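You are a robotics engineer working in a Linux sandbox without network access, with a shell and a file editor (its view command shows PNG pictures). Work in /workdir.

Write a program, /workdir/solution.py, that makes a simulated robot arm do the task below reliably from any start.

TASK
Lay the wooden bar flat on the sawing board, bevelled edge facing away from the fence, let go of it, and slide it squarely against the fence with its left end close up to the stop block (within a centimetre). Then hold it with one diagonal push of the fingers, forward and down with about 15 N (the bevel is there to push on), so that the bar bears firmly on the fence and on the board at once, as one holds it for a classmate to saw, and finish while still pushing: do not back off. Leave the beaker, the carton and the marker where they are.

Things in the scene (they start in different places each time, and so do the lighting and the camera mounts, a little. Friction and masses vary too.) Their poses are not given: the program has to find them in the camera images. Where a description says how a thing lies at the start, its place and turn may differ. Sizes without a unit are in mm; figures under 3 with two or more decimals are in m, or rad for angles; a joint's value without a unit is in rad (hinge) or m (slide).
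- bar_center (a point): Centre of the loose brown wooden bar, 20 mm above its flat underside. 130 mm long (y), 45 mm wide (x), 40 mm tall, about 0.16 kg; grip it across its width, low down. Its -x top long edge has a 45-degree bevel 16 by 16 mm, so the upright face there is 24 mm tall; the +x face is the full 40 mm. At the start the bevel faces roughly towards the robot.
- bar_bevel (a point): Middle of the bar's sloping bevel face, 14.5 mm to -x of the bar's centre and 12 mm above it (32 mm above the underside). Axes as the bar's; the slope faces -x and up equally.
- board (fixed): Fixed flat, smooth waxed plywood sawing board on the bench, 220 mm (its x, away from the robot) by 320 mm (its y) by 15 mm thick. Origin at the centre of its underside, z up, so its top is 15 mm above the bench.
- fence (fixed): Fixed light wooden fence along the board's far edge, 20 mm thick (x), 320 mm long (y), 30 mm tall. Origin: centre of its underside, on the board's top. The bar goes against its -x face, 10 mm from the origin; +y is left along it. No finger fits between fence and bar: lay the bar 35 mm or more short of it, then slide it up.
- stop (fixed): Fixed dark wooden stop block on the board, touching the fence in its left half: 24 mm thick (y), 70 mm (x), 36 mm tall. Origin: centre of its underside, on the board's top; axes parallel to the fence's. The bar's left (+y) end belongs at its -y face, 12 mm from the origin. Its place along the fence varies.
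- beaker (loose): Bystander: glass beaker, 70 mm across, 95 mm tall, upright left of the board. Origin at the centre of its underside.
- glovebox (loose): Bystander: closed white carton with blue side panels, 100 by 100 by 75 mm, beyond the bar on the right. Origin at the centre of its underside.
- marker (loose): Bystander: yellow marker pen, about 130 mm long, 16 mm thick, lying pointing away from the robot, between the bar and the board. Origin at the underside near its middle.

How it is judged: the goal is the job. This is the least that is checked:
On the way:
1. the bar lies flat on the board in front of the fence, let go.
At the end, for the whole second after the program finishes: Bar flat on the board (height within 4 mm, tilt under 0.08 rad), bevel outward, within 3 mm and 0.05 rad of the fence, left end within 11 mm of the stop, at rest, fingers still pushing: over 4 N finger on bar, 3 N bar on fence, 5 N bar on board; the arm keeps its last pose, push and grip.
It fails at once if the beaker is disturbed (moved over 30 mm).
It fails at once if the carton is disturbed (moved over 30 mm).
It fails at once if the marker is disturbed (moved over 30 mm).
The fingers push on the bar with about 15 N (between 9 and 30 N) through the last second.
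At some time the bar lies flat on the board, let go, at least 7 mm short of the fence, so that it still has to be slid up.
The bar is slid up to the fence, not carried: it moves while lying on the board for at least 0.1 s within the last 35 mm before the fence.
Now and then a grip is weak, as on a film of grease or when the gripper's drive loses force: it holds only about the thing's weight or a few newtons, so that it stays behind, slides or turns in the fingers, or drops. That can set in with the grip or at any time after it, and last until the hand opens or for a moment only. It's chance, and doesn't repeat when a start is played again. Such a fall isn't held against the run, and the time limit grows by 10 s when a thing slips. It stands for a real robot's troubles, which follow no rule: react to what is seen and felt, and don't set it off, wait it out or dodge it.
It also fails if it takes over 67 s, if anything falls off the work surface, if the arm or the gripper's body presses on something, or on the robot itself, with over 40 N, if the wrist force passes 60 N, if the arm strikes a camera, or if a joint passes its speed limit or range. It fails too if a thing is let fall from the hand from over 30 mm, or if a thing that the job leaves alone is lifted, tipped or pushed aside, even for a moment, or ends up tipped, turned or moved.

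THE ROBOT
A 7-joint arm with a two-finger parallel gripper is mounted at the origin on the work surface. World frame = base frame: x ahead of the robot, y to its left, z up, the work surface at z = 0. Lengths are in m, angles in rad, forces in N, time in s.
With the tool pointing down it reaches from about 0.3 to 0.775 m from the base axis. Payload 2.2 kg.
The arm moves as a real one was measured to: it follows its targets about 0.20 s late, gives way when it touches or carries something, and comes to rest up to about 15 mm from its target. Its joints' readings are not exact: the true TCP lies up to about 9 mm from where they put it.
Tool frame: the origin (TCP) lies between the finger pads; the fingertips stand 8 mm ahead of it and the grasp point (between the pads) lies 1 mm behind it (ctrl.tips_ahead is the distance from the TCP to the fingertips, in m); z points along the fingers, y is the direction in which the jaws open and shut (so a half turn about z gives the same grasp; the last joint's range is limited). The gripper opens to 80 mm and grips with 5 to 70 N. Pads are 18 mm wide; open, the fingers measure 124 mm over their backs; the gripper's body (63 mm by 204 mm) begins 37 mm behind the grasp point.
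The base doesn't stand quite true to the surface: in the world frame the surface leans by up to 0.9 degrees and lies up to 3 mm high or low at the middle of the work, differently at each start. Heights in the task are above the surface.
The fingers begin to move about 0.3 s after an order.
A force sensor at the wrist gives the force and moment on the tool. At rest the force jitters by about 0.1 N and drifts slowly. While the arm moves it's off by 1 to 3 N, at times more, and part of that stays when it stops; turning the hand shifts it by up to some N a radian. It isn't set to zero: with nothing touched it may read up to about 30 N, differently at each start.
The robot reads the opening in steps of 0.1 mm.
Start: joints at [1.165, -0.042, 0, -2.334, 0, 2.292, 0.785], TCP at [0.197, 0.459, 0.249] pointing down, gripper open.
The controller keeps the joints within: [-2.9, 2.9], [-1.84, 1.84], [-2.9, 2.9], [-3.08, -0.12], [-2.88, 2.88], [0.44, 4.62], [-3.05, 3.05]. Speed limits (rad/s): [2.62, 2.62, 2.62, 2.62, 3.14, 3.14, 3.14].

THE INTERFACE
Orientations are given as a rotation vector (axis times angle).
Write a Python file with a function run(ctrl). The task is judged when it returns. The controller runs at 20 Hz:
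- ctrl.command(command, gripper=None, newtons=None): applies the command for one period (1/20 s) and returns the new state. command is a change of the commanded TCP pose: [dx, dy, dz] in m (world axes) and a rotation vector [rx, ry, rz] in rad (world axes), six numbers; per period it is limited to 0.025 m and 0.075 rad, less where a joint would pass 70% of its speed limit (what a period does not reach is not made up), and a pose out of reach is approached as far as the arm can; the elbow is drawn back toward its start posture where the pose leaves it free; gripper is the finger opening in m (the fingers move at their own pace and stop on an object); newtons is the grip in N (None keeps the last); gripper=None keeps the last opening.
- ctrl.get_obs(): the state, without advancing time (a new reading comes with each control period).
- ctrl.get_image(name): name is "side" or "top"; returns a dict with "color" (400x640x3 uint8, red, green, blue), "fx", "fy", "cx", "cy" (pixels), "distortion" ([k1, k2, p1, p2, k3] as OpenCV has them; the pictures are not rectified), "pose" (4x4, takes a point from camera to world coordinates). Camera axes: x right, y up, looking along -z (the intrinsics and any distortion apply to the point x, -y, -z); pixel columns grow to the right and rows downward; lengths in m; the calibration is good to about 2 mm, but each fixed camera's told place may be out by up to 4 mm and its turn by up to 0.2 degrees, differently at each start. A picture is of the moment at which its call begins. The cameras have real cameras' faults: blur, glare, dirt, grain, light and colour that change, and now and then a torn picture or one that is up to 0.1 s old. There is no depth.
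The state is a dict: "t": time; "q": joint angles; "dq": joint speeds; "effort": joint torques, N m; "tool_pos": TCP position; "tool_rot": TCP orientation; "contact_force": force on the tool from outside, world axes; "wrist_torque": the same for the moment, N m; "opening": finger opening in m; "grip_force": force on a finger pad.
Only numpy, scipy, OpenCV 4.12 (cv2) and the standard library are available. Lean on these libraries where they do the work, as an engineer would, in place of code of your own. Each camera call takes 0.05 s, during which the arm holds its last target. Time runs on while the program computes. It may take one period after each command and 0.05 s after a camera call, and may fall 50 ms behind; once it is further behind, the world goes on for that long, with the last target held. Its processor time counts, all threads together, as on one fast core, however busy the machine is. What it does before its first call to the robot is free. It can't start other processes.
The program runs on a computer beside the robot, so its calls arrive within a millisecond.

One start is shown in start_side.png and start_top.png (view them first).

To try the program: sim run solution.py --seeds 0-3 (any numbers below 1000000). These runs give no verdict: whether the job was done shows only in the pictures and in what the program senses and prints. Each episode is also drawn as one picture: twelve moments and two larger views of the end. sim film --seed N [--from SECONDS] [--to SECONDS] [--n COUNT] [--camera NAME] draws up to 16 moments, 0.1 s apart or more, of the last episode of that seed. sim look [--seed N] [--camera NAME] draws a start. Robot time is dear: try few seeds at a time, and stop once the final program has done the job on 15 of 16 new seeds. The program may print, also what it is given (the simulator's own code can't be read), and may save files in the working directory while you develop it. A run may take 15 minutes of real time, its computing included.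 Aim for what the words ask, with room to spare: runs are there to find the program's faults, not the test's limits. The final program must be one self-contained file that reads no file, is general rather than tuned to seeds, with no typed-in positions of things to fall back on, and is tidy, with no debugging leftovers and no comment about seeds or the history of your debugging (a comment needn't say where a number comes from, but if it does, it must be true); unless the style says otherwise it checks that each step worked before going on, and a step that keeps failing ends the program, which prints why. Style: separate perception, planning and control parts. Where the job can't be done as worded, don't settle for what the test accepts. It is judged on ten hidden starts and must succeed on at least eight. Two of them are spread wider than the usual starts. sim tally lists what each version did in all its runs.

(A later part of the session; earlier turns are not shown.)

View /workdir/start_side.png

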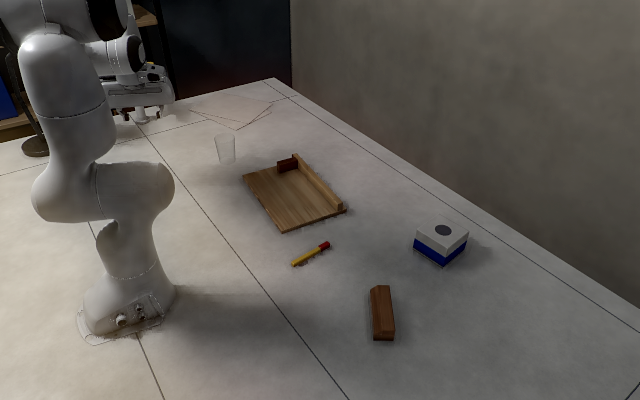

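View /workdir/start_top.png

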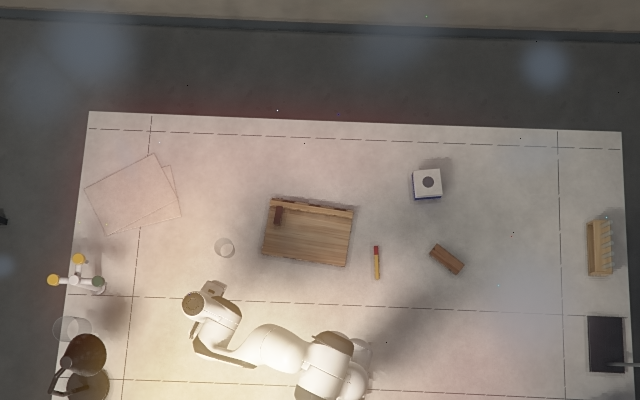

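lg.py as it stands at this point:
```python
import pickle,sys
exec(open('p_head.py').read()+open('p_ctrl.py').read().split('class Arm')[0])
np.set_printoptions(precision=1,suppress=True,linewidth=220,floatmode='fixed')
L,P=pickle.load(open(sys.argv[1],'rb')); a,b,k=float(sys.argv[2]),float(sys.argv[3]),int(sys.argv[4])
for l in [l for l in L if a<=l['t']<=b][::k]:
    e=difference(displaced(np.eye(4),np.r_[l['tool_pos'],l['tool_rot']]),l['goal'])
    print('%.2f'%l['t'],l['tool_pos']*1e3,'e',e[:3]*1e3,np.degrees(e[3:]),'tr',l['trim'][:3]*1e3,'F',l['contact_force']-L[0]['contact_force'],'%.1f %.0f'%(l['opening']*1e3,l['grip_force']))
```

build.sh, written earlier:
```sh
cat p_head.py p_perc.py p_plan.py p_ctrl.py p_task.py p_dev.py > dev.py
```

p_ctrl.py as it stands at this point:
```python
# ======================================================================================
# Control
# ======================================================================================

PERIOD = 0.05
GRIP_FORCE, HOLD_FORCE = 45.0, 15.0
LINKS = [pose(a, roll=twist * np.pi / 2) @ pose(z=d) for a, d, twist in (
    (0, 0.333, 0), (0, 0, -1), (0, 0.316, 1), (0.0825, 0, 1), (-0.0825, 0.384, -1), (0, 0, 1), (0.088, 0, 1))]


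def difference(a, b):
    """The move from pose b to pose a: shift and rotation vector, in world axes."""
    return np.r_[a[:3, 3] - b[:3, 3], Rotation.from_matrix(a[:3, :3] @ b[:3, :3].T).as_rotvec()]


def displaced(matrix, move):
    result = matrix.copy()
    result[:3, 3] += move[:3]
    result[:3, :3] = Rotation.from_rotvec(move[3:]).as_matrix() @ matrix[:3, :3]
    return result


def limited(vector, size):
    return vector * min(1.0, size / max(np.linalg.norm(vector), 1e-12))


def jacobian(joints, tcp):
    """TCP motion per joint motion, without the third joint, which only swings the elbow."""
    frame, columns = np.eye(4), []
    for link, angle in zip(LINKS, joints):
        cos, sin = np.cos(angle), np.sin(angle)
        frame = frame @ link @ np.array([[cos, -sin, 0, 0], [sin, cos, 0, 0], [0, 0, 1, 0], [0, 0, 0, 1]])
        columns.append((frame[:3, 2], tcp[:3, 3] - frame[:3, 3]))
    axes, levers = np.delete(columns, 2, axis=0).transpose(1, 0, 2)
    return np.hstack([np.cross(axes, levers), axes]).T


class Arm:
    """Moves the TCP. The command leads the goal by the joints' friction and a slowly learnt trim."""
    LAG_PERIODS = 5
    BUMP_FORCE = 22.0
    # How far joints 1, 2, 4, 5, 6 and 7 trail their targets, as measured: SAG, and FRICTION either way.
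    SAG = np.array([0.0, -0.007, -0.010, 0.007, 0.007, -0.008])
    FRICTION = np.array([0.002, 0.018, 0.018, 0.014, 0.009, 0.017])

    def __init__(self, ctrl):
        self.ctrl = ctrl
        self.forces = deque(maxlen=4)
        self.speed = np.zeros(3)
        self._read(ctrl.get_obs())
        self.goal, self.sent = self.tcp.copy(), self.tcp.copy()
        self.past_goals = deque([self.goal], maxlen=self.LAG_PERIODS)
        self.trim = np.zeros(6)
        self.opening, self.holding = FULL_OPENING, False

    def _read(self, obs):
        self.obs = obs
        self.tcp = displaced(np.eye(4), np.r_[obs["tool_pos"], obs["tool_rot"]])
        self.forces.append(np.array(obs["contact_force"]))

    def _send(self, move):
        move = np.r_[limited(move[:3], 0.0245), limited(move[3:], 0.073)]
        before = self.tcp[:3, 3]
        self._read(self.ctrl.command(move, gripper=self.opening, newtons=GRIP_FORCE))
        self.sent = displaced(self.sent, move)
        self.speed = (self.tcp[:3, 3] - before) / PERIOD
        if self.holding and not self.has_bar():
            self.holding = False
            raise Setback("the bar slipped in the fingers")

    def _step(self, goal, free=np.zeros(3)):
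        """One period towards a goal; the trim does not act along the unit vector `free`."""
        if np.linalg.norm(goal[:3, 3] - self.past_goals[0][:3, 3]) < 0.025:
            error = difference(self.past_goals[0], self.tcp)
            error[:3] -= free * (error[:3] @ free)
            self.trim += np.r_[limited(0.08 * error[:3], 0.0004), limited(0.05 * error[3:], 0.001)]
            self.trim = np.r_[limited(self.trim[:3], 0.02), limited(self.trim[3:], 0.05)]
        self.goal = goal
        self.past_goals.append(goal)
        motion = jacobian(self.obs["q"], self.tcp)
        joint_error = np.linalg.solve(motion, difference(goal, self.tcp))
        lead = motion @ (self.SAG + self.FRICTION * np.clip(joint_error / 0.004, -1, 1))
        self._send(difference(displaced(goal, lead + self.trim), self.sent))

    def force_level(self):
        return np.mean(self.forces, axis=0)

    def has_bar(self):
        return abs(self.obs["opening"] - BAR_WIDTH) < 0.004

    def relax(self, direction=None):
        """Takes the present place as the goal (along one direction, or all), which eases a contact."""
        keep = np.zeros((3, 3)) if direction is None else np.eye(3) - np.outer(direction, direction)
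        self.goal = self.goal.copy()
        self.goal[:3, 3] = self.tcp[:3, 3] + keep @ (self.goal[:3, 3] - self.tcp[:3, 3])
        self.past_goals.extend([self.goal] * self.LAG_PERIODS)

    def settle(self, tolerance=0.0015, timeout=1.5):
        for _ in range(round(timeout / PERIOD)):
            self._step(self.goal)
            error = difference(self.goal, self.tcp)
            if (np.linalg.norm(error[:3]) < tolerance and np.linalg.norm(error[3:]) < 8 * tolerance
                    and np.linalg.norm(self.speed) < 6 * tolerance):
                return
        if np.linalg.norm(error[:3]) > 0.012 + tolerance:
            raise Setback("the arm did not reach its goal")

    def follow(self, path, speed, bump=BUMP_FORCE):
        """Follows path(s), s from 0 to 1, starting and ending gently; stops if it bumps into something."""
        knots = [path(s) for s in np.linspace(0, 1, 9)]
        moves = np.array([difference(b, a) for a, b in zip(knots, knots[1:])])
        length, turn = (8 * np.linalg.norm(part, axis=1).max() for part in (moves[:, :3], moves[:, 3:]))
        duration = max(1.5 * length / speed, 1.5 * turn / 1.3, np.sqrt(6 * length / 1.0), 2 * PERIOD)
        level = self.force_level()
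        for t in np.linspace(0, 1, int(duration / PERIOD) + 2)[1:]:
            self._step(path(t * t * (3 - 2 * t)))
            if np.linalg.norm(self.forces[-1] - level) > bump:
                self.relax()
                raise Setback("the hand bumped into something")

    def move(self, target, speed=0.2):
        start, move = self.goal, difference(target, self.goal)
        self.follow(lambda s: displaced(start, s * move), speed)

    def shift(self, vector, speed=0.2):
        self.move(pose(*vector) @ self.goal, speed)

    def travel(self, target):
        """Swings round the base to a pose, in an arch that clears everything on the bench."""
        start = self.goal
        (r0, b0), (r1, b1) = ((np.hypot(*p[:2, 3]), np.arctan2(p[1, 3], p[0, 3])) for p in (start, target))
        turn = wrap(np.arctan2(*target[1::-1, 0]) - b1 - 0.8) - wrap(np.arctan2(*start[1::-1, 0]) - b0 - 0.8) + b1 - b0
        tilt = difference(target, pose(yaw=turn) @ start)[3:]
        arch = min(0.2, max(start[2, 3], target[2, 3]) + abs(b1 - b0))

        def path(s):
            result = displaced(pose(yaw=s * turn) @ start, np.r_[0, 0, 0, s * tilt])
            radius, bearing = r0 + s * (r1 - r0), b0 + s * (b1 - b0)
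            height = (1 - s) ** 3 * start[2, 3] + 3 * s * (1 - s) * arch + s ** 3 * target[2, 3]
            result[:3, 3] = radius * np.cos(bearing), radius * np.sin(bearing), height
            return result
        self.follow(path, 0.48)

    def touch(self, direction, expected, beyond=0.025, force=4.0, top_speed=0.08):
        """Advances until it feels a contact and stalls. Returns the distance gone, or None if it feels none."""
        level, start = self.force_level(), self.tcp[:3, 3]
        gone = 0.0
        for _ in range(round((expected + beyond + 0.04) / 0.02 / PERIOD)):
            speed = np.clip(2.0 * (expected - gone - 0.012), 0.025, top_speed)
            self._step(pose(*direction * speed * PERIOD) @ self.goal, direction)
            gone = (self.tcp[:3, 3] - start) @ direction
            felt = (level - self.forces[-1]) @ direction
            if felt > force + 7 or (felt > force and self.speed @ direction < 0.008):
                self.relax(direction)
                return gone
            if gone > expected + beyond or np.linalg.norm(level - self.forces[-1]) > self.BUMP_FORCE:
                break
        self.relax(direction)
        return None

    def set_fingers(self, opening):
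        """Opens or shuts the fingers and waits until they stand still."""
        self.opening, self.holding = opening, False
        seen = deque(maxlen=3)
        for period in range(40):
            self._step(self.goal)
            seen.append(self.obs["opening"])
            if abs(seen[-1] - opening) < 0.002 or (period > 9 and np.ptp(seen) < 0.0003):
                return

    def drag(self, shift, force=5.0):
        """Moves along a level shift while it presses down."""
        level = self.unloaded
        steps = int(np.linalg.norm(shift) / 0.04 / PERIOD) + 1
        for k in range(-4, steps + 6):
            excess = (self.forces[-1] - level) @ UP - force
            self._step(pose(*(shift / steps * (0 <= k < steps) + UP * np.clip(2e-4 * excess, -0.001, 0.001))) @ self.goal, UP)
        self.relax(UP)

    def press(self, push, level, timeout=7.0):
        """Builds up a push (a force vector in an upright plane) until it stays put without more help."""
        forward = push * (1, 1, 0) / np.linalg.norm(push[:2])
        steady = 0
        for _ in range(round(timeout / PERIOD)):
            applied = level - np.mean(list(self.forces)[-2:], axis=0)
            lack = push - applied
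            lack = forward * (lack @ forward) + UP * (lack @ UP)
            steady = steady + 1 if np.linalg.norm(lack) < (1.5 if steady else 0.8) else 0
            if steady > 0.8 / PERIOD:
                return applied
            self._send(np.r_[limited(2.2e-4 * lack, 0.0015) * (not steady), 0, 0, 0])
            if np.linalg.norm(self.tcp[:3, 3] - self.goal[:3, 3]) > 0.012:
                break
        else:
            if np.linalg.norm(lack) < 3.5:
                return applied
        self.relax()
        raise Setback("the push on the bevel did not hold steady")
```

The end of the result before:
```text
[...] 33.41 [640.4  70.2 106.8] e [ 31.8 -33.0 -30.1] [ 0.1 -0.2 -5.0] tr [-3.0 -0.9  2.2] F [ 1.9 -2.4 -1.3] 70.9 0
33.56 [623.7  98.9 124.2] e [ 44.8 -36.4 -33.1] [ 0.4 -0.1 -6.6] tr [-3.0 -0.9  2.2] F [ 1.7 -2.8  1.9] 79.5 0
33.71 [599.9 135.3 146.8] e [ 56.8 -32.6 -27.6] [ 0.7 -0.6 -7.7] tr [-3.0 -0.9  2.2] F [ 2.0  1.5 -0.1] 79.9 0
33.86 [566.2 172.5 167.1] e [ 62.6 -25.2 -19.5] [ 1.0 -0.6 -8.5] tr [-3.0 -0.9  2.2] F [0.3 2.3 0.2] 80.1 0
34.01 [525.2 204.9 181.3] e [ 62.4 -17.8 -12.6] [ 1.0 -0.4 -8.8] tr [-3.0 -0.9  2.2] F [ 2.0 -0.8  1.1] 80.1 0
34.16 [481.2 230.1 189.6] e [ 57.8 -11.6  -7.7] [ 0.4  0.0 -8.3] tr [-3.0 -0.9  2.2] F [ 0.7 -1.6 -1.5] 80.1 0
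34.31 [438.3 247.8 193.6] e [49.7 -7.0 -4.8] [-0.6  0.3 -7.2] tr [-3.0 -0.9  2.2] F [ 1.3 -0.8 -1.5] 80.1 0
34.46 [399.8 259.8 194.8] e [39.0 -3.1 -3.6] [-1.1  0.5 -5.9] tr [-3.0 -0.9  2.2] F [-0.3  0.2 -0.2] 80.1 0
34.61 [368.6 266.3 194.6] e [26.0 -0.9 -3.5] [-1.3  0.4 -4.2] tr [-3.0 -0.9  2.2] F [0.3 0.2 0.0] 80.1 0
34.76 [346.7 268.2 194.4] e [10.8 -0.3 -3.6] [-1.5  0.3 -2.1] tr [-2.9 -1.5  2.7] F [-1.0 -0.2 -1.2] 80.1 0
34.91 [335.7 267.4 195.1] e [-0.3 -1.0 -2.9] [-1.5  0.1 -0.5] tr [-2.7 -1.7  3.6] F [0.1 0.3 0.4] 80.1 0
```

```bash
cd /workdir; python3 - <<'E'
s=open('p_ctrl.py').read()
s=s.replace('''        self.goal = goal
        self.past_goals.append(goal)
        motion = jacobian(self.obs["q"], self.tcp)
        joint_error = np.linalg.solve(motion, difference(goal, self.tcp))
        lead = motion @ (self.SAG + self.FRICTION * np.clip(joint_error / 0.004, -1, 1))
''','''        motion = jacobian(self.obs["q"], self.tcp)
        joint_step, joint_error = (np.linalg.solve(motion, difference(goal, b)) for b in (self.goal, self.tcp))
        self.heading = np.clip(0.85 * self.heading + joint_step / 0.002 + joint_error / 0.04, -1, 1)
        lead = motion @ (self.SAG + self.FRICTION * self.heading)
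        self.goal = goal
        self.past_goals.append(goal)
''')
s=s.replace("        self.trim = np.zeros(6)\n","        self.trim, self.heading = np.zeros(6), np.zeros(6)\n")
s=s.replace("[0.002, 0.018, 0.018, 0.014, 0.009, 0.017]","[0.002, 0.018, 0.016, 0.014, 0.009, 0.017]")
s=s.replace('''        self.past_goals.extend([self.goal] * self.LAG_PERIODS)
''','''        self.past_goals.extend([self.goal] * self.LAG_PERIODS)
        self.heading[:] = 0
''')
open('p_ctrl.py','w').write(s)
E
sh build.sh; sim run dev.py --seeds 4; python3 lg.py $(ls data/run_* | tail -1) 4 29 3 | cut -c1-95
```

```text
seed 4: ran (38.36 s, 1.46 s of it while the program computed)
  peaks (forces smoothed over 0.04 s; joint_speed as a share of its limit): {'wrist_N': 16.53, 'joint_speed': 0.35}
  printed:
             {'bar': [0.628, 0.199, 0.21], 'bar2': [0.623, 0.628, 0.628, 0.628, 0.628], 'barp': [0.5, -0.32, 0.002, 0.113, -0.0, -0.01]}
      1.3 s  bar seen 60.3 mm from the fence, 515.3 mm from the stop, +0.320 rad from square
      7.0 s  ground felt +6.0 mm from where it was seen
     17.0 s  stop felt after 27.1 mm
             {'bar': [0.185, 0.308, 0.202, 0.456], 'bar2': [0.47, 0.471, 0.471, 0.47, 0.471], 'barp': [0.61, 0.179, 0.015, -0.198, -0.0, -0.022]}
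     21.9 s  bar seen 55.3 mm from the fence, 4.4 mm from the stop, +0.009 rad from square
     30.5 s  fence felt +12.1 mm from where it was seen
     32.4 s  holding with 11.4 N forward and 10.6 N down
    drift in hold [-0.3  0.1  0.4]
             {'bar': [0.191, 0.276, 0.367, 0.367], 'bar2': [0.372, 0.372, 0.371, 0.367, 0.373], 'barp': [0.666, 0.167, 0.016, -0.222, 0.0, -0.029]}
    AFTER -1.6 mm from the fence, 4.7 mm from the stop, -0.015 rad from square
    data/run_1799219073058663614.pkl
seed 4 drawn, picture: /workdir/pics/film_25_4.png
1 run
4.03 [ 532.8 -190.1  117.5] e [-1.4 49.6  9.1] [-0.2  1.3 -2.2] tr [0.0 0.1 0.2] F [ 0.4 -1.4 -
4.18 [ 528.6 -233.1  112.0] e [ 7.2 40.5 14.8] [-0.3  0.4 -1.8] tr [0.0 0.1 0.2] F [ 1.1 -3.2  
4.33 [ 518.0 -268.6  102.8] e [ 7.6 30.1 14.5] [-0.4  0.3 -1.4] tr [0.0 0.1 0.2] F [ 0.9 -0.3 -
4.48 [ 506.2 -295.4   92.1] e [ 3.4 18.9  9.6] [-0.3  0.4 -1.0] tr [0.0 0.1 0.2] F [ 0.2 -0.3 -
4.63 [ 498.0 -312.4   83.9] e [-2.1  7.2  3.5] [-0.2  0.4 -0.7] tr [0.8 0.5 0.2] F [ 1.3 -0.6 -
4.78 [ 495.4 -319.1   79.8] e [-4.6  0.5 -0.6] [ 0.1  0.2 -0.5] tr [1.9 0.7 0.3] F [ 0.3 -1.2  
4.93 [ 497.7 -317.6   79.1] e [-2.3  2.1 -1.3] [ 0.4  0.0 -0.3] tr [2.9 0.6 0.5] F [ 0.4  0.0 -
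5.08 [ 500.8 -314.8   79.5] e [ 0.8  4.8 -0.9] [ 0.5 -0.2 -0.1] tr [ 3.2 -0.1  0.8] F [ 0.8  1.
5.23 [ 502.6 -315.2   80.6] e [2.6 4.4 0.2] [ 0.4 -0.3  0.2] tr [ 2.9 -1.3  0.9] F [ 1.2 -0.2 -
5.38 [ 502.2 -317.5   81.2] e [2.2 2.2 0.8] [ 0.2 -0.3  0.4] tr [ 2.3 -2.1  0.8] F [ 0.3  0.1 -
5.53 [ 500.8 -319.4   80.9] e [0.8 0.3 0.5] [ 0.2 -0.2  0.3] tr [ 1.9 -2.5  0.7] F [ 0.7 -0.2 -
5.68 [ 500.1 -320.1   80.4] e [ 0.0 -0.3  8.0] [ 0.2 -0.2  0.2] tr [ 1.8 -2.5  0.6] F [ 0.5 -0.
5.83 [ 501.2 -318.4   76.7] e [ 1.2  1.5 16.3] [ 0.6 -0.5  0.2] tr [ 1.7 -2.5  0.6] F [ 0.6 -0.
5.98 [ 500.9 -317.1   66.3] e [ 0.8  2.9 17.9] [ 0.7 -0.6  0.3] tr [ 1.4 -2.9  0.6] F [ 0.9 -0.
6.13 [ 499.6 -316.6   53.2] e [-0.4  3.5 16.3] [ 0.6 -0.4  0.4] tr [ 1.3 -3.7  0.6] F [ 0.7  0.
6.28 [ 499.0 -317.2   41.0] e [-1.1  2.9 11.9] [ 0.5 -0.3  0.6] tr [ 1.4 -4.4  0.6] F [-0.5 -0.
6.43 [ 498.9 -318.5   31.5] e [-1.2  1.7  7.0] [ 0.4 -0.1  0.7] tr [ 1.7 -5.0  0.6] F [-0.1 -0.
6.58 [ 499.2 -319.9   25.6] e [-0.9  0.3  4.8] [ 0.3 -0.1  0.3] tr [ 2.0 -5.3  0.6] F [ 0.3  0.
6.73 [ 499.9 -320.7   22.0] e [-0.2 -0.4  5.0] [ 0.2 -0.0 -0.1] tr [ 2.2 -5.3  0.6] F [ 0.7  0.
6.88 [ 500.4 -320.7   18.8] e [ 0.3 -0.4  5.5] [ 0.2 -0.0  0.0] tr [ 2.2 -5.2  0.6] F [ 1.1  0.
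7.03 [ 501.0 -321.0   16.9] e [ 0.9 -0.7 -0.6] [ 0.1 -0.1  0.3] tr [ 2.1 -5.1  0.6] F [0.2 0.2 
7.18 [ 501.4 -321.4   17.9] e [ 1.3 -1.2 -3.8] [-0.1 -0.1  0.0] tr [ 1.8 -4.9  0.6] F [ 0.9 -0.
7.33 [ 502.4 -322.1   20.2] e [ 2.3 -1.8 -1.6] [-0.4 -0.1 -0.2] tr [ 1.4 -4.6  0.4] F [1.3 0.2 
7.48 [ 502.9 -322.5   21.4] e [ 2.8 -2.3 -0.3] [-0.5 -0.2 -0.1] tr [ 0.8 -4.1  0.6] F [ 0.5 -0.
7.63 [ 502.9 -322.4   21.3] e [ 2.8 -2.2 -0.5] [-0.3 -0.3 -0.1] tr [ 0.2 -3.5  0.6] F [ 0.5  0.
7.78 [ 502.4 -322.2   21.0] e [ 2.3 -2.0 -0.7] [-0.2 -0.3 -0.1] tr [-0.5 -3.0  0.8] F [ 0.8 -0.
7.93 [ 501.7 -322.1   21.0] e [ 1.6 -1.9 -0.7] [-0.1 -0.3  0.1] tr [-1.0 -2.5  1.0] F [ 0.7  0.
8.08 [ 501.2 -321.7   21.3] e [ 1.1 -1.5 -0.5] [-0.2 -0.2  0.2] tr [-1.3 -2.1  1.1] F [ 0.8 -0.
8.23 [ 500.9 -321.1   21.2] e [ 0.8 -0.9 -0.5] [-0.2 -0.1  0.0] tr [-1.6 -1.8  1.2] F [ 1.1  0.
8.38 [ 501.0 -320.6   21.0] e [ 0.9 -0.4 -0.7] [-0.2 -0.1 -0.1] tr [-1.7 -1.6  1.4] F [ 1.4 -0.
8.53 [ 501.2 -320.3   21.0] e [ 1.1 -0.1 -0.7] [-0.1 -0.1 -0.0] tr [-2.0 -1.6  1.6] F [0.6 0.3 
8.68 [ 501.1 -320.4   21.1] e [ 1.0 -0.2 -3.5] [-0.1 -0.2  0.1] tr [-2.2 -1.6  1.7] F [ 0.9  0.
8.83 [ 500.1 -320.4   21.7] e [  0.0  -0.2 -14.4] [-0.2 -0.0  0.2] tr [-2.4 -1.5  1.9] F [ 0.5 
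8.98 [ 499.3 -320.7   27.6] e [ -0.7  -0.5 -22.3] [-0.3  0.2  0.4] tr [-2.3 -1.4  2.3] F [ 1.3 
9.13 [ 500.3 -321.4   40.9] e [  0.3  -1.2 -18.1] [-0.2  0.2  0.4] tr [-2.2 -1.3  3.4] F [ 1.1 
9.28 [ 501.0 -321.7   55.0] e [ 0.9 -1.4 -4.7] [0.0 0.0 0.3] tr [-2.4 -0.9  4.3] F [ 1.7 -0.6 -
9.43 [ 500.1 -321.0   61.8] e [ 0.0 -0.8  2.1] [ 0.1 -0.1  0.0] tr [-2.5 -0.6  4.5] F [ 0.2  0.
9.58 [ 498.7 -319.3   61.6] e [-1.8 -0.5  1.8] [ 0.2  0.0 -0.2] tr [-2.4 -0.6  3.9] F [ 0.8 -0.
9.73 [ 497.8 -317.1   60.2] e [-4.6 -6.2  0.5] [ 0.3  0.2 -0.3] tr [-2.0 -0.9  3.6] F [ 0.1 -0.
9.88 [ 500.7 -312.9   60.8] e [ -5.1 -15.9   1.0] [ 0.3  0.1 -0.2] tr [-1.5 -1.6  3.5] F [-0.5 
10.03 [ 504.9 -302.7   61.0] e [ -5.6 -24.9   1.2] [0.4 0.2 0.1] tr [-1.4 -1.7  3.4] F [-0.6 -1
10.18 [ 510.5 -284.8   60.6] e [ -5.8 -30.8   0.8] [0.4 0.3 0.5] tr [-1.4 -1.7  3.4] F [ 0.1  0
10.33 [ 517.1 -260.7   60.1] e [ -5.8 -34.4   0.3] [0.5 0.3 0.7] tr [-1.4 -1.7  3.4] F [-0.1 -0
10.48 [ 524.2 -232.7   60.0] e [ -6.2 -37.2   0.2] [0.5 0.3 0.8] tr [-1.4 -1.7  3.4] F [-0.3 -0
10.63 [ 531.5 -201.8   60.1] e [ -7.0 -39.5   0.4] [0.6 0.4 0.9] tr [-1.4 -1.7  3.4] F [-0.9 -1
10.78 [ 538.9 -168.6   60.5] e [ -8.0 -41.1   0.7] [0.6 0.4 0.9] tr [-1.4 -1.7  3.4] F [ 0.2 -1
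10.93 [ 546.6 -133.4   60.9] e [ -9.0 -41.8   1.1] [0.6 0.5 1.0] tr [-1.4 -1.7  3.4] F [ 1.1  0
11.08 [554.1 -97.2  61.2] e [-10.2 -41.7   1.5] [0.6 0.5 1.1] tr [-1.4 -1.7  3.4] F [ 0.7  0.8 
11.23 [559.6 -60.7  61.3] e [-13.4 -40.8   1.5] [0.6 0.5 1.1] tr [-1.4 -1.7  3.4] F [-0.1  0.1 
11.38 [565.2 -25.1  60.3] e [-16.1 -39.5   0.6] [0.6 0.4 1.2] tr [-1.4 -1.7  3.4] F [-1.9  1.5 
11.53 [571.5   9.1  59.1] e [-17.7 -37.8  -0.7] [0.5 0.5 1.4] tr [-1.4 -1.7  3.4] F [ 0.5  1.4 
11.68 [578.5  41.5  59.0] e [-17.8 -35.2  -0.7] [0.4 0.5 1.5] tr [-1.4 -1.7  3.4] F [ 0.9  0.2 
11.83 [585.4  71.4  59.5] e [-17.4 -31.8  -0.3] [0.4 0.5 1.4] tr [-1.4 -1.7  3.4] F [-0.8 -0.1 
11.98 [591.6  97.9  59.6] e [-16.5 -27.6  -0.1] [0.4 0.6 1.3] tr [-1.4 -1.7  3.4] F [ 1.4 -0.1 
12.13 [597.1 120.6  59.4] e [-15.3 -22.5  -0.4] [0.4 0.6 1.0] tr [-1.4 -1.7  3.4] F [ 0.7  0.4 
12.28 [601.8 138.8  58.9] e [-13.6 -16.3  -0.9] [0.4 0.7 0.8] tr [-1.0 -1.7  3.4] F [ 0.2  0.6 
12.43 [605.6 151.8  58.3] e [-11.1  -9.0  -1.5] [0.4 0.7 0.4] tr [ 0.1 -1.8  3.5] F [-0.1 -0.3 
12.58 [608.9 158.9  57.7] e [-7.9 -2.4 -2.0] [0.4 0.6 0.1] tr [ 1.3 -1.8  3.8] F [ 0.5  0.7 -2.
12.73 [611.3 160.3  57.2] e [-5.5 -0.9 -2.5] [ 0.3  0.5 -0.0] tr [ 2.5 -1.6  4.1] F [ 0.4  0.2 
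12.88 [612.9 160.4  57.2] e [-3.9 -0.8 -2.5] [ 0.3  0.4 -0.1] tr [ 3.5 -1.4  4.7] F [ 0.4  0.2 
13.03 [615.0 160.5  58.5] e [-1.9 -0.7 -1.2] [ 0.3  0.2 -0.1] tr [ 4.3 -1.3  5.2] F [ 0.6  0.2 
13.18 [617.6 160.8  60.7] e [ 0.8 -0.4  0.9] [ 0.4 -0.1 -0.1] tr [ 4.5 -1.1  5.4] F [ 0.9  0.2 
13.33 [619.0 161.1  61.8] e [ 2.1 -0.2  3.3] [ 0.4 -0.2 -0.1] tr [ 4.2 -1.0  5.2] F [ 0.4  0.3 
13.48 [618.3 160.8  60.4] e [ 1.5 -0.4  5.7] [ 0.3 -0.1 -0.1] tr [ 3.7 -1.0  5.2] F [ 0.3  0.2 
13.63 [616.9 160.4  56.8] e [ 0.0 -0.9  5.8] [ 0.2  0.2 -0.1] tr [ 3.5 -0.8  5.2] F [ 0.1  0.7 
13.78 [615.7 160.0  53.1] e [-1.1 -1.2  5.9] [ 0.1  0.5 -0.1] tr [ 3.6 -0.6  5.2] F [-0.1 -0.0 
13.93 [615.2 159.9  49.7] e [-1.6 -1.4  6.2] [ 0.0  0.7 -0.1] tr [ 3.9 -0.3  5.2] F [ 0.3  0.1 
14.08 [615.4 160.0  46.2] e [-1.4 -1.2  6.5] [ 0.0  0.7 -0.0] tr [4.3 0.0 5.2] F [ 1.1  0.8 -1.
14.23 [615.7 160.4  42.5] e [-1.1 -0.9  6.5] [ 0.0  0.6 -0.0] tr [4.6 0.3 5.2] F [ 0.3  0.1 -1.
14.38 [616.0 160.7  38.7] e [-0.9 -0.5  6.4] [ 0.0  0.5 -0.0] tr [4.8 0.5 5.2] F [ 0.2  0.0 -1.
14.53 [616.2 160.9  34.9] e [-0.6 -0.3  6.4] [ 0.0  0.4 -0.0] tr [5.0 0.6 5.2] F [ 0.6 -0.2 -0.
14.68 [617.3 161.1  34.4] e [ 0.5 -0.1  9.6] [ 0.1  0.2 -0.0] tr [5.0 0.6 5.2] F [-1.2 -0.2  3.
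14.83 [618.3 161.4  34.8] e [ 1.4  0.2 -1.5] [ 0.1  0.0 -0.0] tr [4.9 0.6 5.2] F [ 0.5 -0.2 -1.
14.98 [619.4 161.7  37.4] e [2.6 0.5 1.0] [ 0.2 -0.2 -0.0] tr [4.4 0.6 4.9] F [ 0.5  0.1 -1.6] 
15.13 [619.8 162.0  38.4] e [3.0 0.7 2.0] [ 0.2 -0.3 -0.0] tr [3.7 0.4 4.5] F [ 0.6 -0.2 -2.1] 
15.28 [619.1 162.1  37.9] e [2.3 0.8 1.5] [ 0.2 -0.2  0.0] tr [3.1 0.2 4.0] F [ 0.7 -0.5 -1.6] 
15.43 [617.3 161.7  36.5] e [0.5 0.4 0.1] [0.1 0.0 0.0] tr [2.7 0.1 3.7] F [ 0.2 -0.0 -1.4] 44.
15.58 [616.3 161.5  35.7] e [-1.3 -3.4 -0.7] [ 0.1  0.1 -0.0] tr [2.7 0.1 3.8] F [ 0.8 -0.2 -1.
15.73 [615.3 164.0  34.9] e [-3.1 -4.6 -1.5] [ 0.0  0.2 -0.2] tr [2.9 0.0 4.0] F [ 0.5 -0.6 -1.
15.88 [614.9 167.8  34.9] e [-4.2 -4.4 -1.4] [ 0.1  0.1 -0.2] tr [ 3.5 -0.1  4.4] F [ 0.5 -0.7 
16.03 [615.6 171.8  34.9] e [-4.4 -4.1 -1.5] [ 0.1  0.0 -0.2] tr [ 4.3 -0.3  4.7] F [-0.1 -0.4 
16.18 [616.8 175.3  34.9] e [-3.9 -4.3 -1.4] [ 0.1 -0.0 -0.2] tr [ 5.1 -0.4  5.1] F [-0.5  0.2 
16.33 [618.4 178.6  35.3] e [-3.1 -4.7 -1.1] [ 0.1 -0.0 -0.2] tr [ 5.7 -0.6  5.4] F [ 0.5 -0.3 
16.48 [619.9 182.0  35.7] e [-2.3 -4.9 -0.7] [ 0.1 -0.0 -0.1] tr [ 6.1 -0.7  5.6] F [-0.1  0.1 
16.63 [621.1 185.5  35.9] e [-1.9 -5.1 -0.5] [ 0.1  0.0 -0.1] tr [ 6.4 -0.7  5.8] F [ 1.2 -0.5 
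16.78 [621.9 188.2  35.8] e [-1.8 -6.0 -0.6] [-0.0  0.1 -0.2] tr [ 6.5 -0.7  5.9] F [-0.3 -2.0 
16.93 [622.3 188.2  35.5] e [-2.2 -9.7 -0.8] [-0.2  0.3 -0.2] tr [ 6.6 -0.8  6.0] F [-1.1 -3.4 
17.08 [622.4 188.2  35.5] e [ 0.4  2.1 -0.9] [-0.3  0.5 -0.4] tr [ 6.6 -0.8  6.2] F [-1.6 -3.0 
17.23 [624.1 187.4  37.6] e [2.2 2.1 1.3] [-0.3  0.1 -0.3] tr [ 6.6 -0.7  6.4] F [ 0.7 -0.4 -1.
17.38 [626.0 187.0  41.5] e [4.1 1.7 5.2] [-0.2 -0.2 -0.3] tr [ 6.0 -0.9  5.8] F [ 0.6  0.1 -0.
17.53 [626.1 186.7  41.9] e [4.2 1.4 5.5] [-0.2 -0.2 -0.4] tr [ 5.3 -1.2  4.8] F [ 0.6  0.7 -1.
17.68 [623.7 185.9  39.9] e [1.8 0.7 3.5] [-0.3  0.1 -0.4] tr [ 4.6 -1.4  3.9] F [ 1.1  0.2 -1.
17.83 [620.5 184.9  37.1] e [-1.4 -0.3  0.8] [-0.4  0.5 -0.4] tr [ 4.4 -1.5  3.2] F [ 0.1 -0.4 
17.98 [618.9 184.5  35.3] e [-3.0 -0.8 -1.1] [-0.5  0.7 -0.3] tr [ 4.9 -1.3  3.3] F [-0.0 -0.1 
18.13 [619.6 184.7  35.6] e [-2.3 -0.6 -0.8] [-0.4  0.5 -0.3] tr [ 5.6 -1.1  3.5] F [ 0.6 -0.0 
18.28 [620.7 185.0  36.0] e [-1.2 -0.3 -0.3] [-0.3  0.2 -0.2] tr [ 6.1 -1.0  3.7] F [ 0.4 -0.1 
18.43 [621.5 185.2  36.4] e [-0.4 -0.1  0.0] [-0.3 -0.0 -0.1] tr [ 6.3 -1.0  3.7] F [ 0.4 -0.1 
18.58 [622.6 185.4  37.2] e [0.8 0.1 0.8] [-0.2 -0.2 -0.1] tr [ 6.3 -0.9  3.6] F [ 0.1 -0.2 -0.
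18.73 [623.3 185.5  37.7] e [1.4 0.2 1.3] [-0.2 -0.3 -0.1] tr [ 6.0 -1.0  3.4] F [ 0.2 -0.1 -0.
18.88 [623.5 185.5  38.2] e [ 1.7  0.2 -7.3] [-0.2 -0.3 -0.0] tr [ 5.7 -1.0  3.1] F [-0.3 -0.8 
19.03 [625.7 186.1  44.0] e [  3.9   0.9 -21.7] [-0.0 -0.7  0.0] tr [ 5.4 -1.1  2.7] F [ 0.2  0
19.18 [628.0 186.8  58.8] e [  6.1   1.6 -27.1] [-0.0 -0.9  0.0] tr [ 5.4 -1.1  2.7] F [ 0.7  0
19.33 [630.3 187.6  80.6] e [  8.4   2.3 -14.4] [ 0.0 -1.0  0.0] tr [ 5.0 -1.2  2.7] F [ 0.7 -1
19.48 [630.8 187.7  97.7] e [15.3 -3.6 -3.4] [ 0.1 -1.1  0.2] tr [ 3.9 -1.5  2.4] F [ 0.5 -0.0 
19.63 [626.1 189.0 103.6] e [ 28.4 -18.5 -13.0] [ 0.1 -0.9  0.6] tr [ 3.5 -1.6  2.3] F [ 1.1 -1
19.78 [613.7 201.1 110.9] e [ 43.6 -28.8 -26.0] [ 0.2 -0.6  1.1] tr [ 3.5 -1.6  2.3] F [ 0.1 -0
19.93 [593.4 227.0 128.2] e [ 58.9 -27.9 -29.0] [ 0.5 -1.0  1.7] tr [ 3.5 -1.6  2.3] F [ 2.6 -0
20.08 [561.6 258.0 150.7] e [ 68.6 -21.1 -23.7] [ 0.6 -1.1  2.2] tr [ 3.5 -1.6  2.3] F [ 1.6 -0
20.23 [520.4 286.5 170.8] e [ 72.1 -13.4 -15.8] [ 0.7 -1.0  2.5] tr [ 3.5 -1.6  2.3] F [1.5 2.1
20.38 [474.0 309.4 184.9] e [70.4 -6.3 -9.0] [ 0.7 -0.7  2.5] tr [ 3.5 -1.6  2.3] F [1.8 0.2 0.
20.53 [425.8 325.3 193.2] e [64.4 -0.8 -4.1] [ 0.4 -0.2  2.2] tr [ 3.5 -1.6  2.3] F [ 0.1 -1.2 
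20.68 [380.1 334.3 197.3] e [55.3  2.6 -1.1] [-0.3  0.2  2.0] tr [ 3.5 -1.6  2.3] F [-0.4 -0.6 
20.83 [340.3 337.7 198.8] e [44.2  3.9  0.4] [-0.9  0.3  1.8] tr [ 3.5 -1.6  2.3] F [-0.7  0.4 
20.98 [308.6 337.6 198.6] e [31.2  3.4  0.5] [-1.2  0.2  1.5] tr [ 3.5 -1.6  2.3] F [ 0.1 -0.1 
21.13 [286.9 335.0 198.3] e [16.1  1.0  0.3] [-1.3  0.0  1.0] tr [ 2.9 -2.0  2.3] F [-0.8  0.7 
21.28 [276.3 331.6 198.5] e [ 5.5 -2.4  0.5] [-1.2 -0.1  0.6] tr [ 1.8 -1.9  2.2] F [-0.1  0.5 
22.05 [273.4 328.8 199.0] e [-3.7 -4.4  0.9] [-1.0 -0.4  2.0] tr [ 1.1 -1.0  2.1] F [0.2 1.1 0.
22.20 [277.1 327.7 199.6] e [-17.6  -2.9   1.2] [-0.7 -0.4  5.3] tr [ 0.5 -0.0  1.8] F [ 0.5  0
22.35 [287.1 325.5 200.2] e [-34.1   0.4   2.0] [-0.4 -0.3  8.9] tr [ 0.5 -0.0  1.8] F [ 0.8  0
22.50 [307.9 321.7 201.1] e [-46.5   6.1   4.6] [ 0.0 -0.3 11.6] tr [ 0.5 -0.0  1.8] F [ 0.3  1
22.65 [338.9 313.5 201.2] e [-52.8  12.0   9.8] [ 0.5 -0.3 13.2] tr [ 0.5 -0.0  1.8] F [-0.3  1
22.80 [376.3 300.8 199.5] e [-54.1  18.1  18.4] [ 0.8 -0.5 14.0] tr [ 0.5 -0.0  1.8] F [-2.3  1
22.95 [414.9 282.3 192.2] e [-52.6  22.1  27.9] [ 0.7 -0.5 14.0] tr [ 0.5 -0.0  1.8] F [ 1.5  0
23.10 [452.6 259.4 177.9] e [-47.9  23.1  35.8] [ 0.3 -0.7 13.4] tr [ 0.5 -0.0  1.8] F [-0.6  1
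23.25 [486.3 234.8 157.0] e [-41.0  21.1  39.4] [-0.1 -0.6 11.4] tr [ 0.5 -0.0  1.8] F [0.7 2.1
23.40 [514.1 211.8 132.1] e [-31.9  15.9  35.8] [-0.0 -0.3  8.5] tr [ 0.5 -0.0  1.8] F [ 0.8  0
23.55 [535.0 192.6 107.4] e [-20.1   6.1  23.1] [-0.1 -0.1  5.0] tr [ 0.5 -0.0  1.8] F [ 0.4  1
23.70 [547.6 181.3  88.8] e [-8.1 -4.6  5.4] [-0.4  0.0  1.6] tr [0.9 0.6 1.6] F [ 1.1  0.6 -0.
23.85 [552.7 179.1  81.3] e [-3.1 -6.7 -2.0] [-0.6  0.1  0.3] tr [1.6 1.5 1.5] F [ 1.0  0.9 -0.
24.00 [554.1 182.2  81.3] e [-1.7 -3.7 -2.1] [-0.4 -0.0  0.0] tr [2.0 2.6 1.9] F [ 0.2  1.2 -0.
24.15 [554.9 185.9  82.6] e [-0.9  0.1 -0.8] [-0.2 -0.2  0.2] tr [2.4 3.2 2.3] F [ 0.7  1.3 -0.
24.30 [556.1 188.4  83.9] e [0.4 2.5 0.5] [ 0.1 -0.3  0.3] tr [2.5 2.9 2.4] F [ 0.5  1.4 -0.0] 
24.45 [556.5 188.5  83.9] e [ 0.7  2.6 12.5] [ 0.2 -0.3  0.2] tr [2.3 2.3 2.4] F [ 0.4  1.4 -0.
24.60 [555.4 187.8  78.3] e [-0.4  1.9 18.9] [0.3 0.0 0.1] tr [2.2 1.7 2.4] F [ 0.5  2.1 -0.3] 
24.75 [554.0 187.0  66.7] e [-1.7  1.1 18.7] [0.3 0.1 0.1] tr [2.4 1.3 2.4] F [ 1.6  1.4 -0.5] 
24.90 [552.7 186.4  53.7] e [-3.0  0.5 13.7] [0.3 0.2 0.1] tr [3.0 1.1 2.4] F [ 0.2  0.8 -0.7] 
25.05 [552.8 186.2  43.7] e [-2.9  0.3  8.1] [0.2 0.3 0.0] tr [3.7 1.0 2.4] F [ 0.7  0.6 -1.5] 
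25.20 [554.0 186.1  37.8] e [-1.8  0.2  6.0] [ 0.3  0.3 -0.0] tr [4.4 0.9 2.4] F [ 0.9  1.6 -0.
25.35 [555.2 186.0  34.5] e [-0.6  0.1  6.4] [ 0.3  0.2 -0.1] tr [4.7 0.9 2.4] F [ 0.6  1.1 -0.
25.50 [555.8 185.9  31.4] e [0.1 0.0 7.0] [ 0.4  0.2 -0.1] tr [4.8 0.9 2.4] F [ 0.0  0.8 -0.2] 
25.65 [556.3 186.1  30.2] e [0.5 0.2 9.6] [ 0.4  0.1 -0.1] tr [4.7 0.9 2.4] F [-2.1  0.4  4.7] 
25.80 [556.6 186.1  30.7] e [ 0.8  0.2 -7.8] [0.3 0.1 0.1] tr [4.6 0.8 2.4] F [ 0.0  1.2 -0.5] 
25.95 [558.4 186.7  35.5] e [  2.6   0.8 -18.4] [ 0.2 -0.3  0.2] tr [4.3 0.7 2.1] F [ 0.6  0.6 
26.10 [560.3 187.8  47.0] e [  4.5   1.9 -15.2] [ 0.2 -0.4  0.1] tr [3.5 0.4 2.0] F [0.3 1.0 0.
26.25 [561.4 188.2  59.9] e [ 5.7  2.3 -2.3] [ 0.2 -0.4  0.1] tr [2.5 0.0 2.5] F [0.5 1.6 0.3] 
26.40 [560.0 187.1  65.0] e [4.2 1.2 2.8] [ 0.2 -0.4  0.1] tr [ 1.4 -0.4  2.4] F [-0.4  1.0 -0.
26.55 [557.4 185.8  64.0] e [ 1.7 -0.1  1.8] [ 0.0 -0.2  0.1] tr [ 0.6 -0.6  1.7] F [ 0.3  1.1 
26.70 [554.4 184.4  61.6] e [-1.4 -1.5 -0.6] [-0.1  0.1  0.1] tr [ 0.4 -0.4  1.5] F [ 0.7  1.1 
26.85 [553.4 184.3  60.9] e [-2.4 -1.6 -1.3] [-0.0  0.3  0.0] tr [ 0.9 -0.0  1.7] F [0.4 1.6 0.
27.00 [553.3 184.7  60.9] e [-2.5 -1.2 -1.3] [-0.0  0.3  0.0] tr [1.5 0.3 2.1] F [ 0.3  1.6 -0.
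27.15 [554.3 185.4  61.6] e [-1.5 -0.5 -0.6] [0.0 0.2 0.0] tr [2.0 0.5 2.3] F [-0.0  2.0 -0.1] 
27.30 [556.1 186.1  63.0] e [0.3 0.2 0.8] [ 0.0 -0.1  0.1] tr [2.2 0.6 2.4] F [0.5 1.5 0.1] 59.
27.45 [556.5 186.2  63.3] e [-3.7  1.3  1.1] [ 0.0 -0.1  0.1] tr [2.2 0.5 2.1] F [0.5 1.2 0.1] 
27.60 [557.0 184.8  62.3] e [-9.8  1.2  0.1] [-0.0 -0.1  0.3] tr [2.2 0.5 1.9] F [-0.5  1.3  0.
27.75 [561.2 182.5  61.5] e [-12.2   0.3  -0.7] [-0.0 -0.1  0.0] tr [2.3 0.8 1.9] F [-0.2  0.8 
27.90 [567.5 180.9  61.6] e [-12.5   0.1  -0.6] [ 0.0 -0.1 -0.3] tr [2.4 1.3 2.1] F [-0.1  1.4 
28.05 [574.1 180.1  62.0] e [-12.5   0.7  -0.2] [ 0.0 -0.1 -0.5] tr [2.5 1.9 2.2] F [ 0.1  1.5 
28.20 [580.7 179.6  62.2] e [-12.5   1.6   0.0] [ 0.0 -0.1 -0.5] tr [2.6 2.3 2.2] F [-0.1  1.5 
28.35 [587.3 178.8  62.2] e [-12.5   2.1  -0.0] [ 0.0 -0.1 -0.4] tr [2.6 2.4 2.2] F [0.2 0.3 0.
28.50 [593.9 177.6  62.1] e [-12.6   2.4  -0.1] [ 0.0 -0.1 -0.4] tr [2.6 2.5 2.3] F [ 0.1  1.1 
28.65 [600.1 176.4  61.9] e [-13.0   2.6  -0.2] [ 0.0  0.0 -0.3] tr [2.6 2.6 2.3] F [-0.7  1.0 
28.80 [606.2 175.4  62.1] e [-13.5   2.9  -0.1] [ 0.0  0.1 -0.2] tr [2.6 2.6 2.3] F [-0.1  1.5 
28.95 [612.6 174.0  62.0] e [-13.0   2.8  -0.2] [-0.0  0.1 -0.1] tr [2.6 2.6 2.4] F [-0.6  2.0
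```

```bash
cd /workdir; sim run dev.py --seeds 5-12 | grep -v "^drift\|drawn" | sed "s/'barp.*//"
```

```text
seed 5: ran (65.01 s, 2.91 s of it while the program computed)
  peaks (forces smoothed over 0.04 s; joint_speed as a share of its limit): {'wrist_N': 57.14, 'joint_speed': 0.44}
  printed:
             {'bar': [0.642, 0.28, 0.286], 'bar2': [0.646, 0.646, 0.645, 0.646, 0.648], 
      1.6 s  bar seen 179.8 mm from the fence, 414.0 mm from the stop, +0.084 rad from square
      7.3 s  ground felt +3.9 mm from where it was seen
     16.1 s  stop felt after 21.4 mm
             {'bar': [0.28, 0.315, 0.151, 0.202], 'bar2': [0.32, 0.311, 0.313, 0.315, 0.315], 
     21.0 s  bar seen -24.6 mm from the fence, -27.2 mm from the stop, +0.003 rad from square
     21.0 s  no room to grip: drawing the bar 90 mm clear
             {'bar': [0.279, 0.166, 0.175, 0.046], 'bar2': [0.279, 0.281, 0.279, 0.289, 0.195], 
     31.8 s  setback: the bar is not clear in the pictures
             {'bar': [0.277, 0.372, 0.166, 0.046], 'bar2': [0.372, 0.372, 0.372, 0.372, 0.373], 
     33.8 s  bar seen 107.5 mm from the fence, 8.4 mm from the stop, -0.003 rad from square
     38.5 s  ground felt +3.8 mm from where it was seen
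     46.0 s  stop felt after 17.7 mm
             {'bar': [0.279, 0.319, 0.149, 0.207], 'bar2': [0.318, 0.314, 0.319, 0.319, 0.295], 
     51.0 s  bar seen -24.5 mm from the fence, -28.1 mm from the stop, +0.008 rad from square
     51.1 s  no room to grip: drawing the bar 90 mm clear
     59.0 s  setback: the hand bumped into something
     59.0 s  setback: the hand bumped into something
     59.1 s  setback: the hand bumped into something
     59.1 s  giving up: the bar keeps ending up in the wrong place
    drift in hold [-1.4  1.2  3.8]
             {'bar': [0.278, 0.309, 0.305, 0.245], 'bar2': [0.308, 0.305, 0.314, 0.308, 0.282], 
    AFTER -24.3 mm from the fence, -27.6 mm from the stop, -0.000 rad from square
    data/run_1799219168634569051.pkl
seed 6: ran (36.62 s, 1.52 s of it while the program computed)
  peaks (forces smoothed over 0.04 s; joint_speed as a share of its limit): {'wrist_N': 15.17, 'joint_speed': 0.51}
  printed:
             {'bar': [0.631, 0.255, 0.108], 'bar2': [0.639, 0.632, 0.632, 0.637, 0.633], 
      1.3 s  bar seen 145.6 mm from the fence, 442.3 mm from the stop, +0.771 rad from square
      6.4 s  ground felt +8.2 mm from where it was seen
     16.3 s  stop felt after 24.6 mm
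             {'bar': [0.27, 0.178, 0.188, 0.315], 'bar2': [0.315, 0.315, 0.315, 0.317, 0.315], 
     21.2 s  bar seen 49.1 mm from the fence, 3.8 mm from the stop, -0.017 rad from square
     29.2 s  fence felt +7.2 mm from where it was seen
     30.7 s  holding with 11.2 N forward and 10.4 N down
    drift in hold [-0.3  0.1  0.2]
             {'bar': [0.263, 0.157, 0.113, 0.422], 'bar2': [0.424, 0.405, 0.424, 0.422, 0.422], 
    AFTER -1.9 mm from the fence, 3.8 mm from the stop, -0.019 rad from square
    data/run_1799219133335721405.pkl
seed 7: ran (54.57 s, 1.77 s of it while the program computed)
  peaks (forces smoothed over 0.04 s; joint_speed as a share of its limit): {'wrist_N': 15.38, 'joint_speed': 0.3}
  printed:
             {'bar': [0.696, 0.185, 0.229], 'bar2': [0.697, 0.697, 0.697, 0.696, 0.697], 
      1.3 s  bar seen 10.6 mm from the fence, 612.2 mm from the stop, +0.018 rad from square
      7.3 s  ground felt +3.2 mm from where it was seen
     18.3 s  stop felt after 23.9 mm
             {'bar': [0.187, 0.227, 0.318, 0.478], 'bar2': [0.48, 0.488, 0.483, 0.48, 0.489], 
     23.2 s  bar seen 53.7 mm from the fence, 6.9 mm from the stop, +0.012 rad from square
     27.6 s  ground felt +6.0 mm from where it was seen
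     33.8 s  stop felt after 17.5 mm
             {'bar': [0.186, 0.228, 0.301, 0.47], 'bar2': [0.471, 0.478, 0.471, 0.47, 0.47], 
     38.6 s  bar seen 53.3 mm from the fence, 4.7 mm from the stop, -0.000 rad from square
     47.2 s  fence felt +8.8 mm from where it was seen
     48.6 s  holding with 10.9 N forward and 10.3 N down
    drift in hold [ 0.   0.1 -0. ]
             {'bar': [0.185, 0.332, 0.106, 0.417], 'bar2': [0.42, 0.439, 0.438, 0.44, 0.439], 
    AFTER 0.9 mm from the fence, 7.3 mm from the stop, -0.014 rad from square
    data/run_1799219152311142040.pkl
seed 8: ran (37.5 s, 1.5 s of it while the program computed)
  peaks (forces smoothed over 0.04 s; joint_speed as a share of its limit): {'wrist_N': 15.16, 'joint_speed': 0.32}
  printed:
             {'bar': [0.629, 0.191, 0.176], 'bar2': [0.628, 0.63, 0.628, 0.63, 0.632], 
      1.3 s  bar seen 320.8 mm from the fence, 462.9 mm from the stop, -0.764 rad from square
      6.7 s  ground felt +8.9 mm from where it was seen
     17.0 s  stop felt after 22.6 mm
             {'bar': [0.42, 0.171, 0.142, 0.419], 'bar2': [0.443, 0.441, 0.442, 0.442, 0.443], 
     21.9 s  bar seen 49.9 mm from the fence, 4.7 mm from the stop, -0.004 rad from square
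     30.0 s  fence felt +6.2 mm from where it was seen
     31.5 s  holding with 10.9 N forward and 10.1 N down
    drift in hold [0.1 0.2 0.1]
             {'bar': [0.141, 0.104, 0.184, 0.43], 'bar2': [0.45, 0.435, 0.449, 0.432, 0.436], 
    AFTER -0.5 mm from the fence, 5.0 mm from the stop, -0.016 rad from square
    data/run_1799219135219238245.pkl
seed 9: stopped at 34.28 s: the program stopped with an error, or used up its computing time (34.28 s, 1.33 s of it while the program computed)
  peaks (forces smoothed over 0.04 s; joint_speed as a share of its limit): {'wrist_N': 15.27, 'joint_speed': 0.35}
  printed:
    Traceback (most recent call last):
      File "/workdir/dev.py", line 960, in run
        sc = BOX['scene']; b = locate_bar(take_views(c), sc, sc.corner @ pose(-BAR_WIDTH / 2, -.003 - BAR_LENGTH / 2))
                               ~~~~~~~~~~^^^^^^^^^^^^^^^^^^^^^^^^^^^^^^^^^^^^^^^^^^^^^^^^^^^^^^^^^^^^^^^^^^^^^^^^^^^^^
      File "/workdir/dev.py", line 942, in locate_bar
        try: return _lb(v, *a, **k)
                    ~~~^^^^^^^^^^^^
      File "/workdir/dev.py", line 439, in locate_bar
        raise Setback("the bar is not clear in the pictures")
    program.Setback: the bar is not clear in the pictures
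             {'bar': [0.641, 0.251, 0.211], 'bar2': [0.641, 0.642, 0.642, 0.642, 0.642], 
      1.3 s  bar seen 155.5 mm from the fence, 415.5 mm from the stop, -0.228 rad from square
      7.0 s  ground felt +8.2 mm from where it was seen
     15.8 s  stop felt after 24.2 mm
             {'bar': [0.299, 0.259, 0.115, 0.301], 'bar2': [0.301, 0.301, 0.301, 0.301, 0.301], 
     20.6 s  bar seen 45.8 mm from the fence, 2.6 mm from the stop, +0.001 rad from square
     28.5 s  fence felt +4.2 mm from where it was seen
     30.0 s  holding with 10.9 N forward and 10.5 N down
    drift in hold [ 0.  -0.1  0.3]
             {'bar': [0.289, 0.128, 0.181, 0.288], 'bar2': [0.292, 0.292, 0.292, 0.293, 0.292], 
    data/run_1799219179664473129.pkl
seed 10: ran (37.25 s, 1.35 s of it while the program computed)
  peaks (forces smoothed over 0.04 s; joint_speed as a share of its limit): {'wrist_N': 15.23, 'joint_speed': 0.35}
  printed:
             {'bar': [0.718, 0.177, 0.198], 'bar2': [0.712, 0.72, 0.72, 0.72, 0.722], 
      1.1 s  bar seen 91.8 mm from the fence, 489.7 mm from the stop, +0.216 rad from square
      7.0 s  ground felt +4.2 mm from where it was seen
     16.6 s  stop felt after 24.4 mm
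             {'bar': [0.473, 0.148, 0.19, 0.47], 'bar2': [0.486, 0.486, 0.486, 0.484, 0.486], 
     21.4 s  bar seen 52.8 mm from the fence, 5.0 mm from the stop, +0.009 rad from square
     29.8 s  fence felt +10.0 mm from where it was seen
     31.3 s  holding with 11.2 N forward and 10.5 N down
    drift in hold [-0.   0.  -0.1]
             {'bar': [0.154, 0.194, 0.39, 0.389], 'bar2': [0.384, 0.393, 0.395, 0.394, 0.395], 
    AFTER -0.4 mm from the fence, 5.6 mm from the stop, +0.003 rad from square
    data/run_1799219182236584299.pkl
seed 11: ran (35.89 s, 1.44 s of it while the program computed)
  peaks (forces smoothed over 0.04 s; joint_speed as a share of its limit): {'wrist_N': 15.02, 'joint_speed': 0.45}
  printed:
             {'bar': [0.651, 0.187, 0.191], 'bar2': [0.651, 0.652, 0.651, 0.652, 0.651], 
      1.3 s  bar seen 56.5 mm from the fence, 405.1 mm from the stop, +0.588 rad from square
      6.4 s  ground felt +4.5 mm from where it was seen
     15.1 s  stop felt after 24.7 mm
             {'bar': [0.488, 0.197, 0.111, 0.489], 'bar2': [0.488, 0.488, 0.488, 0.49, 0.49], 
     19.9 s  bar seen 53.0 mm from the fence, 4.3 mm from the stop, +0.006 rad from square
     28.6 s  fence felt +10.6 mm from where it was seen
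     29.9 s  holding with 10.5 N forward and 10.8 N down
    drift in hold [-0.1 -0.   0. ]
             {'bar': [0.192, 0.417, 0.476, 0.475], 'bar2': [0.479, 0.489, 0.479, 0.478, 0.476], 
    AFTER -0.6 mm from the fence, 1.3 mm from the stop, -0.011 rad from square
    data/run_1799219197032213894.pkl
seed 12: ran (39.13 s, 1.38 s of it while the program computed)
  peaks (forces smoothed over 0.04 s; joint_speed as a share of its limit): {'wrist_N': 14.91, 'joint_speed': 0.35}
  printed:
             {'bar': [0.681, 0.235, 0.28], 'bar2': [0.682, 0.687, 0.697, 0.688, 0.696], 
      1.2 s  bar seen 46.7 mm from the fence, 693.2 mm from the stop, +0.100 rad from square
      7.0 s  ground felt +6.9 mm from where it was seen
     18.6 s  stop felt after 27.7 mm
             {'bar': [0.505, 0.276, 0.181, 0.504], 'bar2': [0.514, 0.518, 0.514, 0.514, 0.518], 
     23.4 s  bar seen 54.0 mm from the fence, 3.7 mm from the stop, +0.013 rad from square
     31.6 s  fence felt +9.2 mm from where it was seen
     33.0 s  holding with 10.4 N forward and 10.2 N down
    drift in hold [-0. -0.  0.]
             {'bar': [0.428, 0.169, 0.231, 0.428], 'bar2': [0.42, 0.428, 0.428, 0.431, 0.431], 
    AFTER 0.8 mm from the fence, 2.7 mm from the stop, -0.003 rad from square
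    data/run_1799219215986393822.pkl
8 run
```

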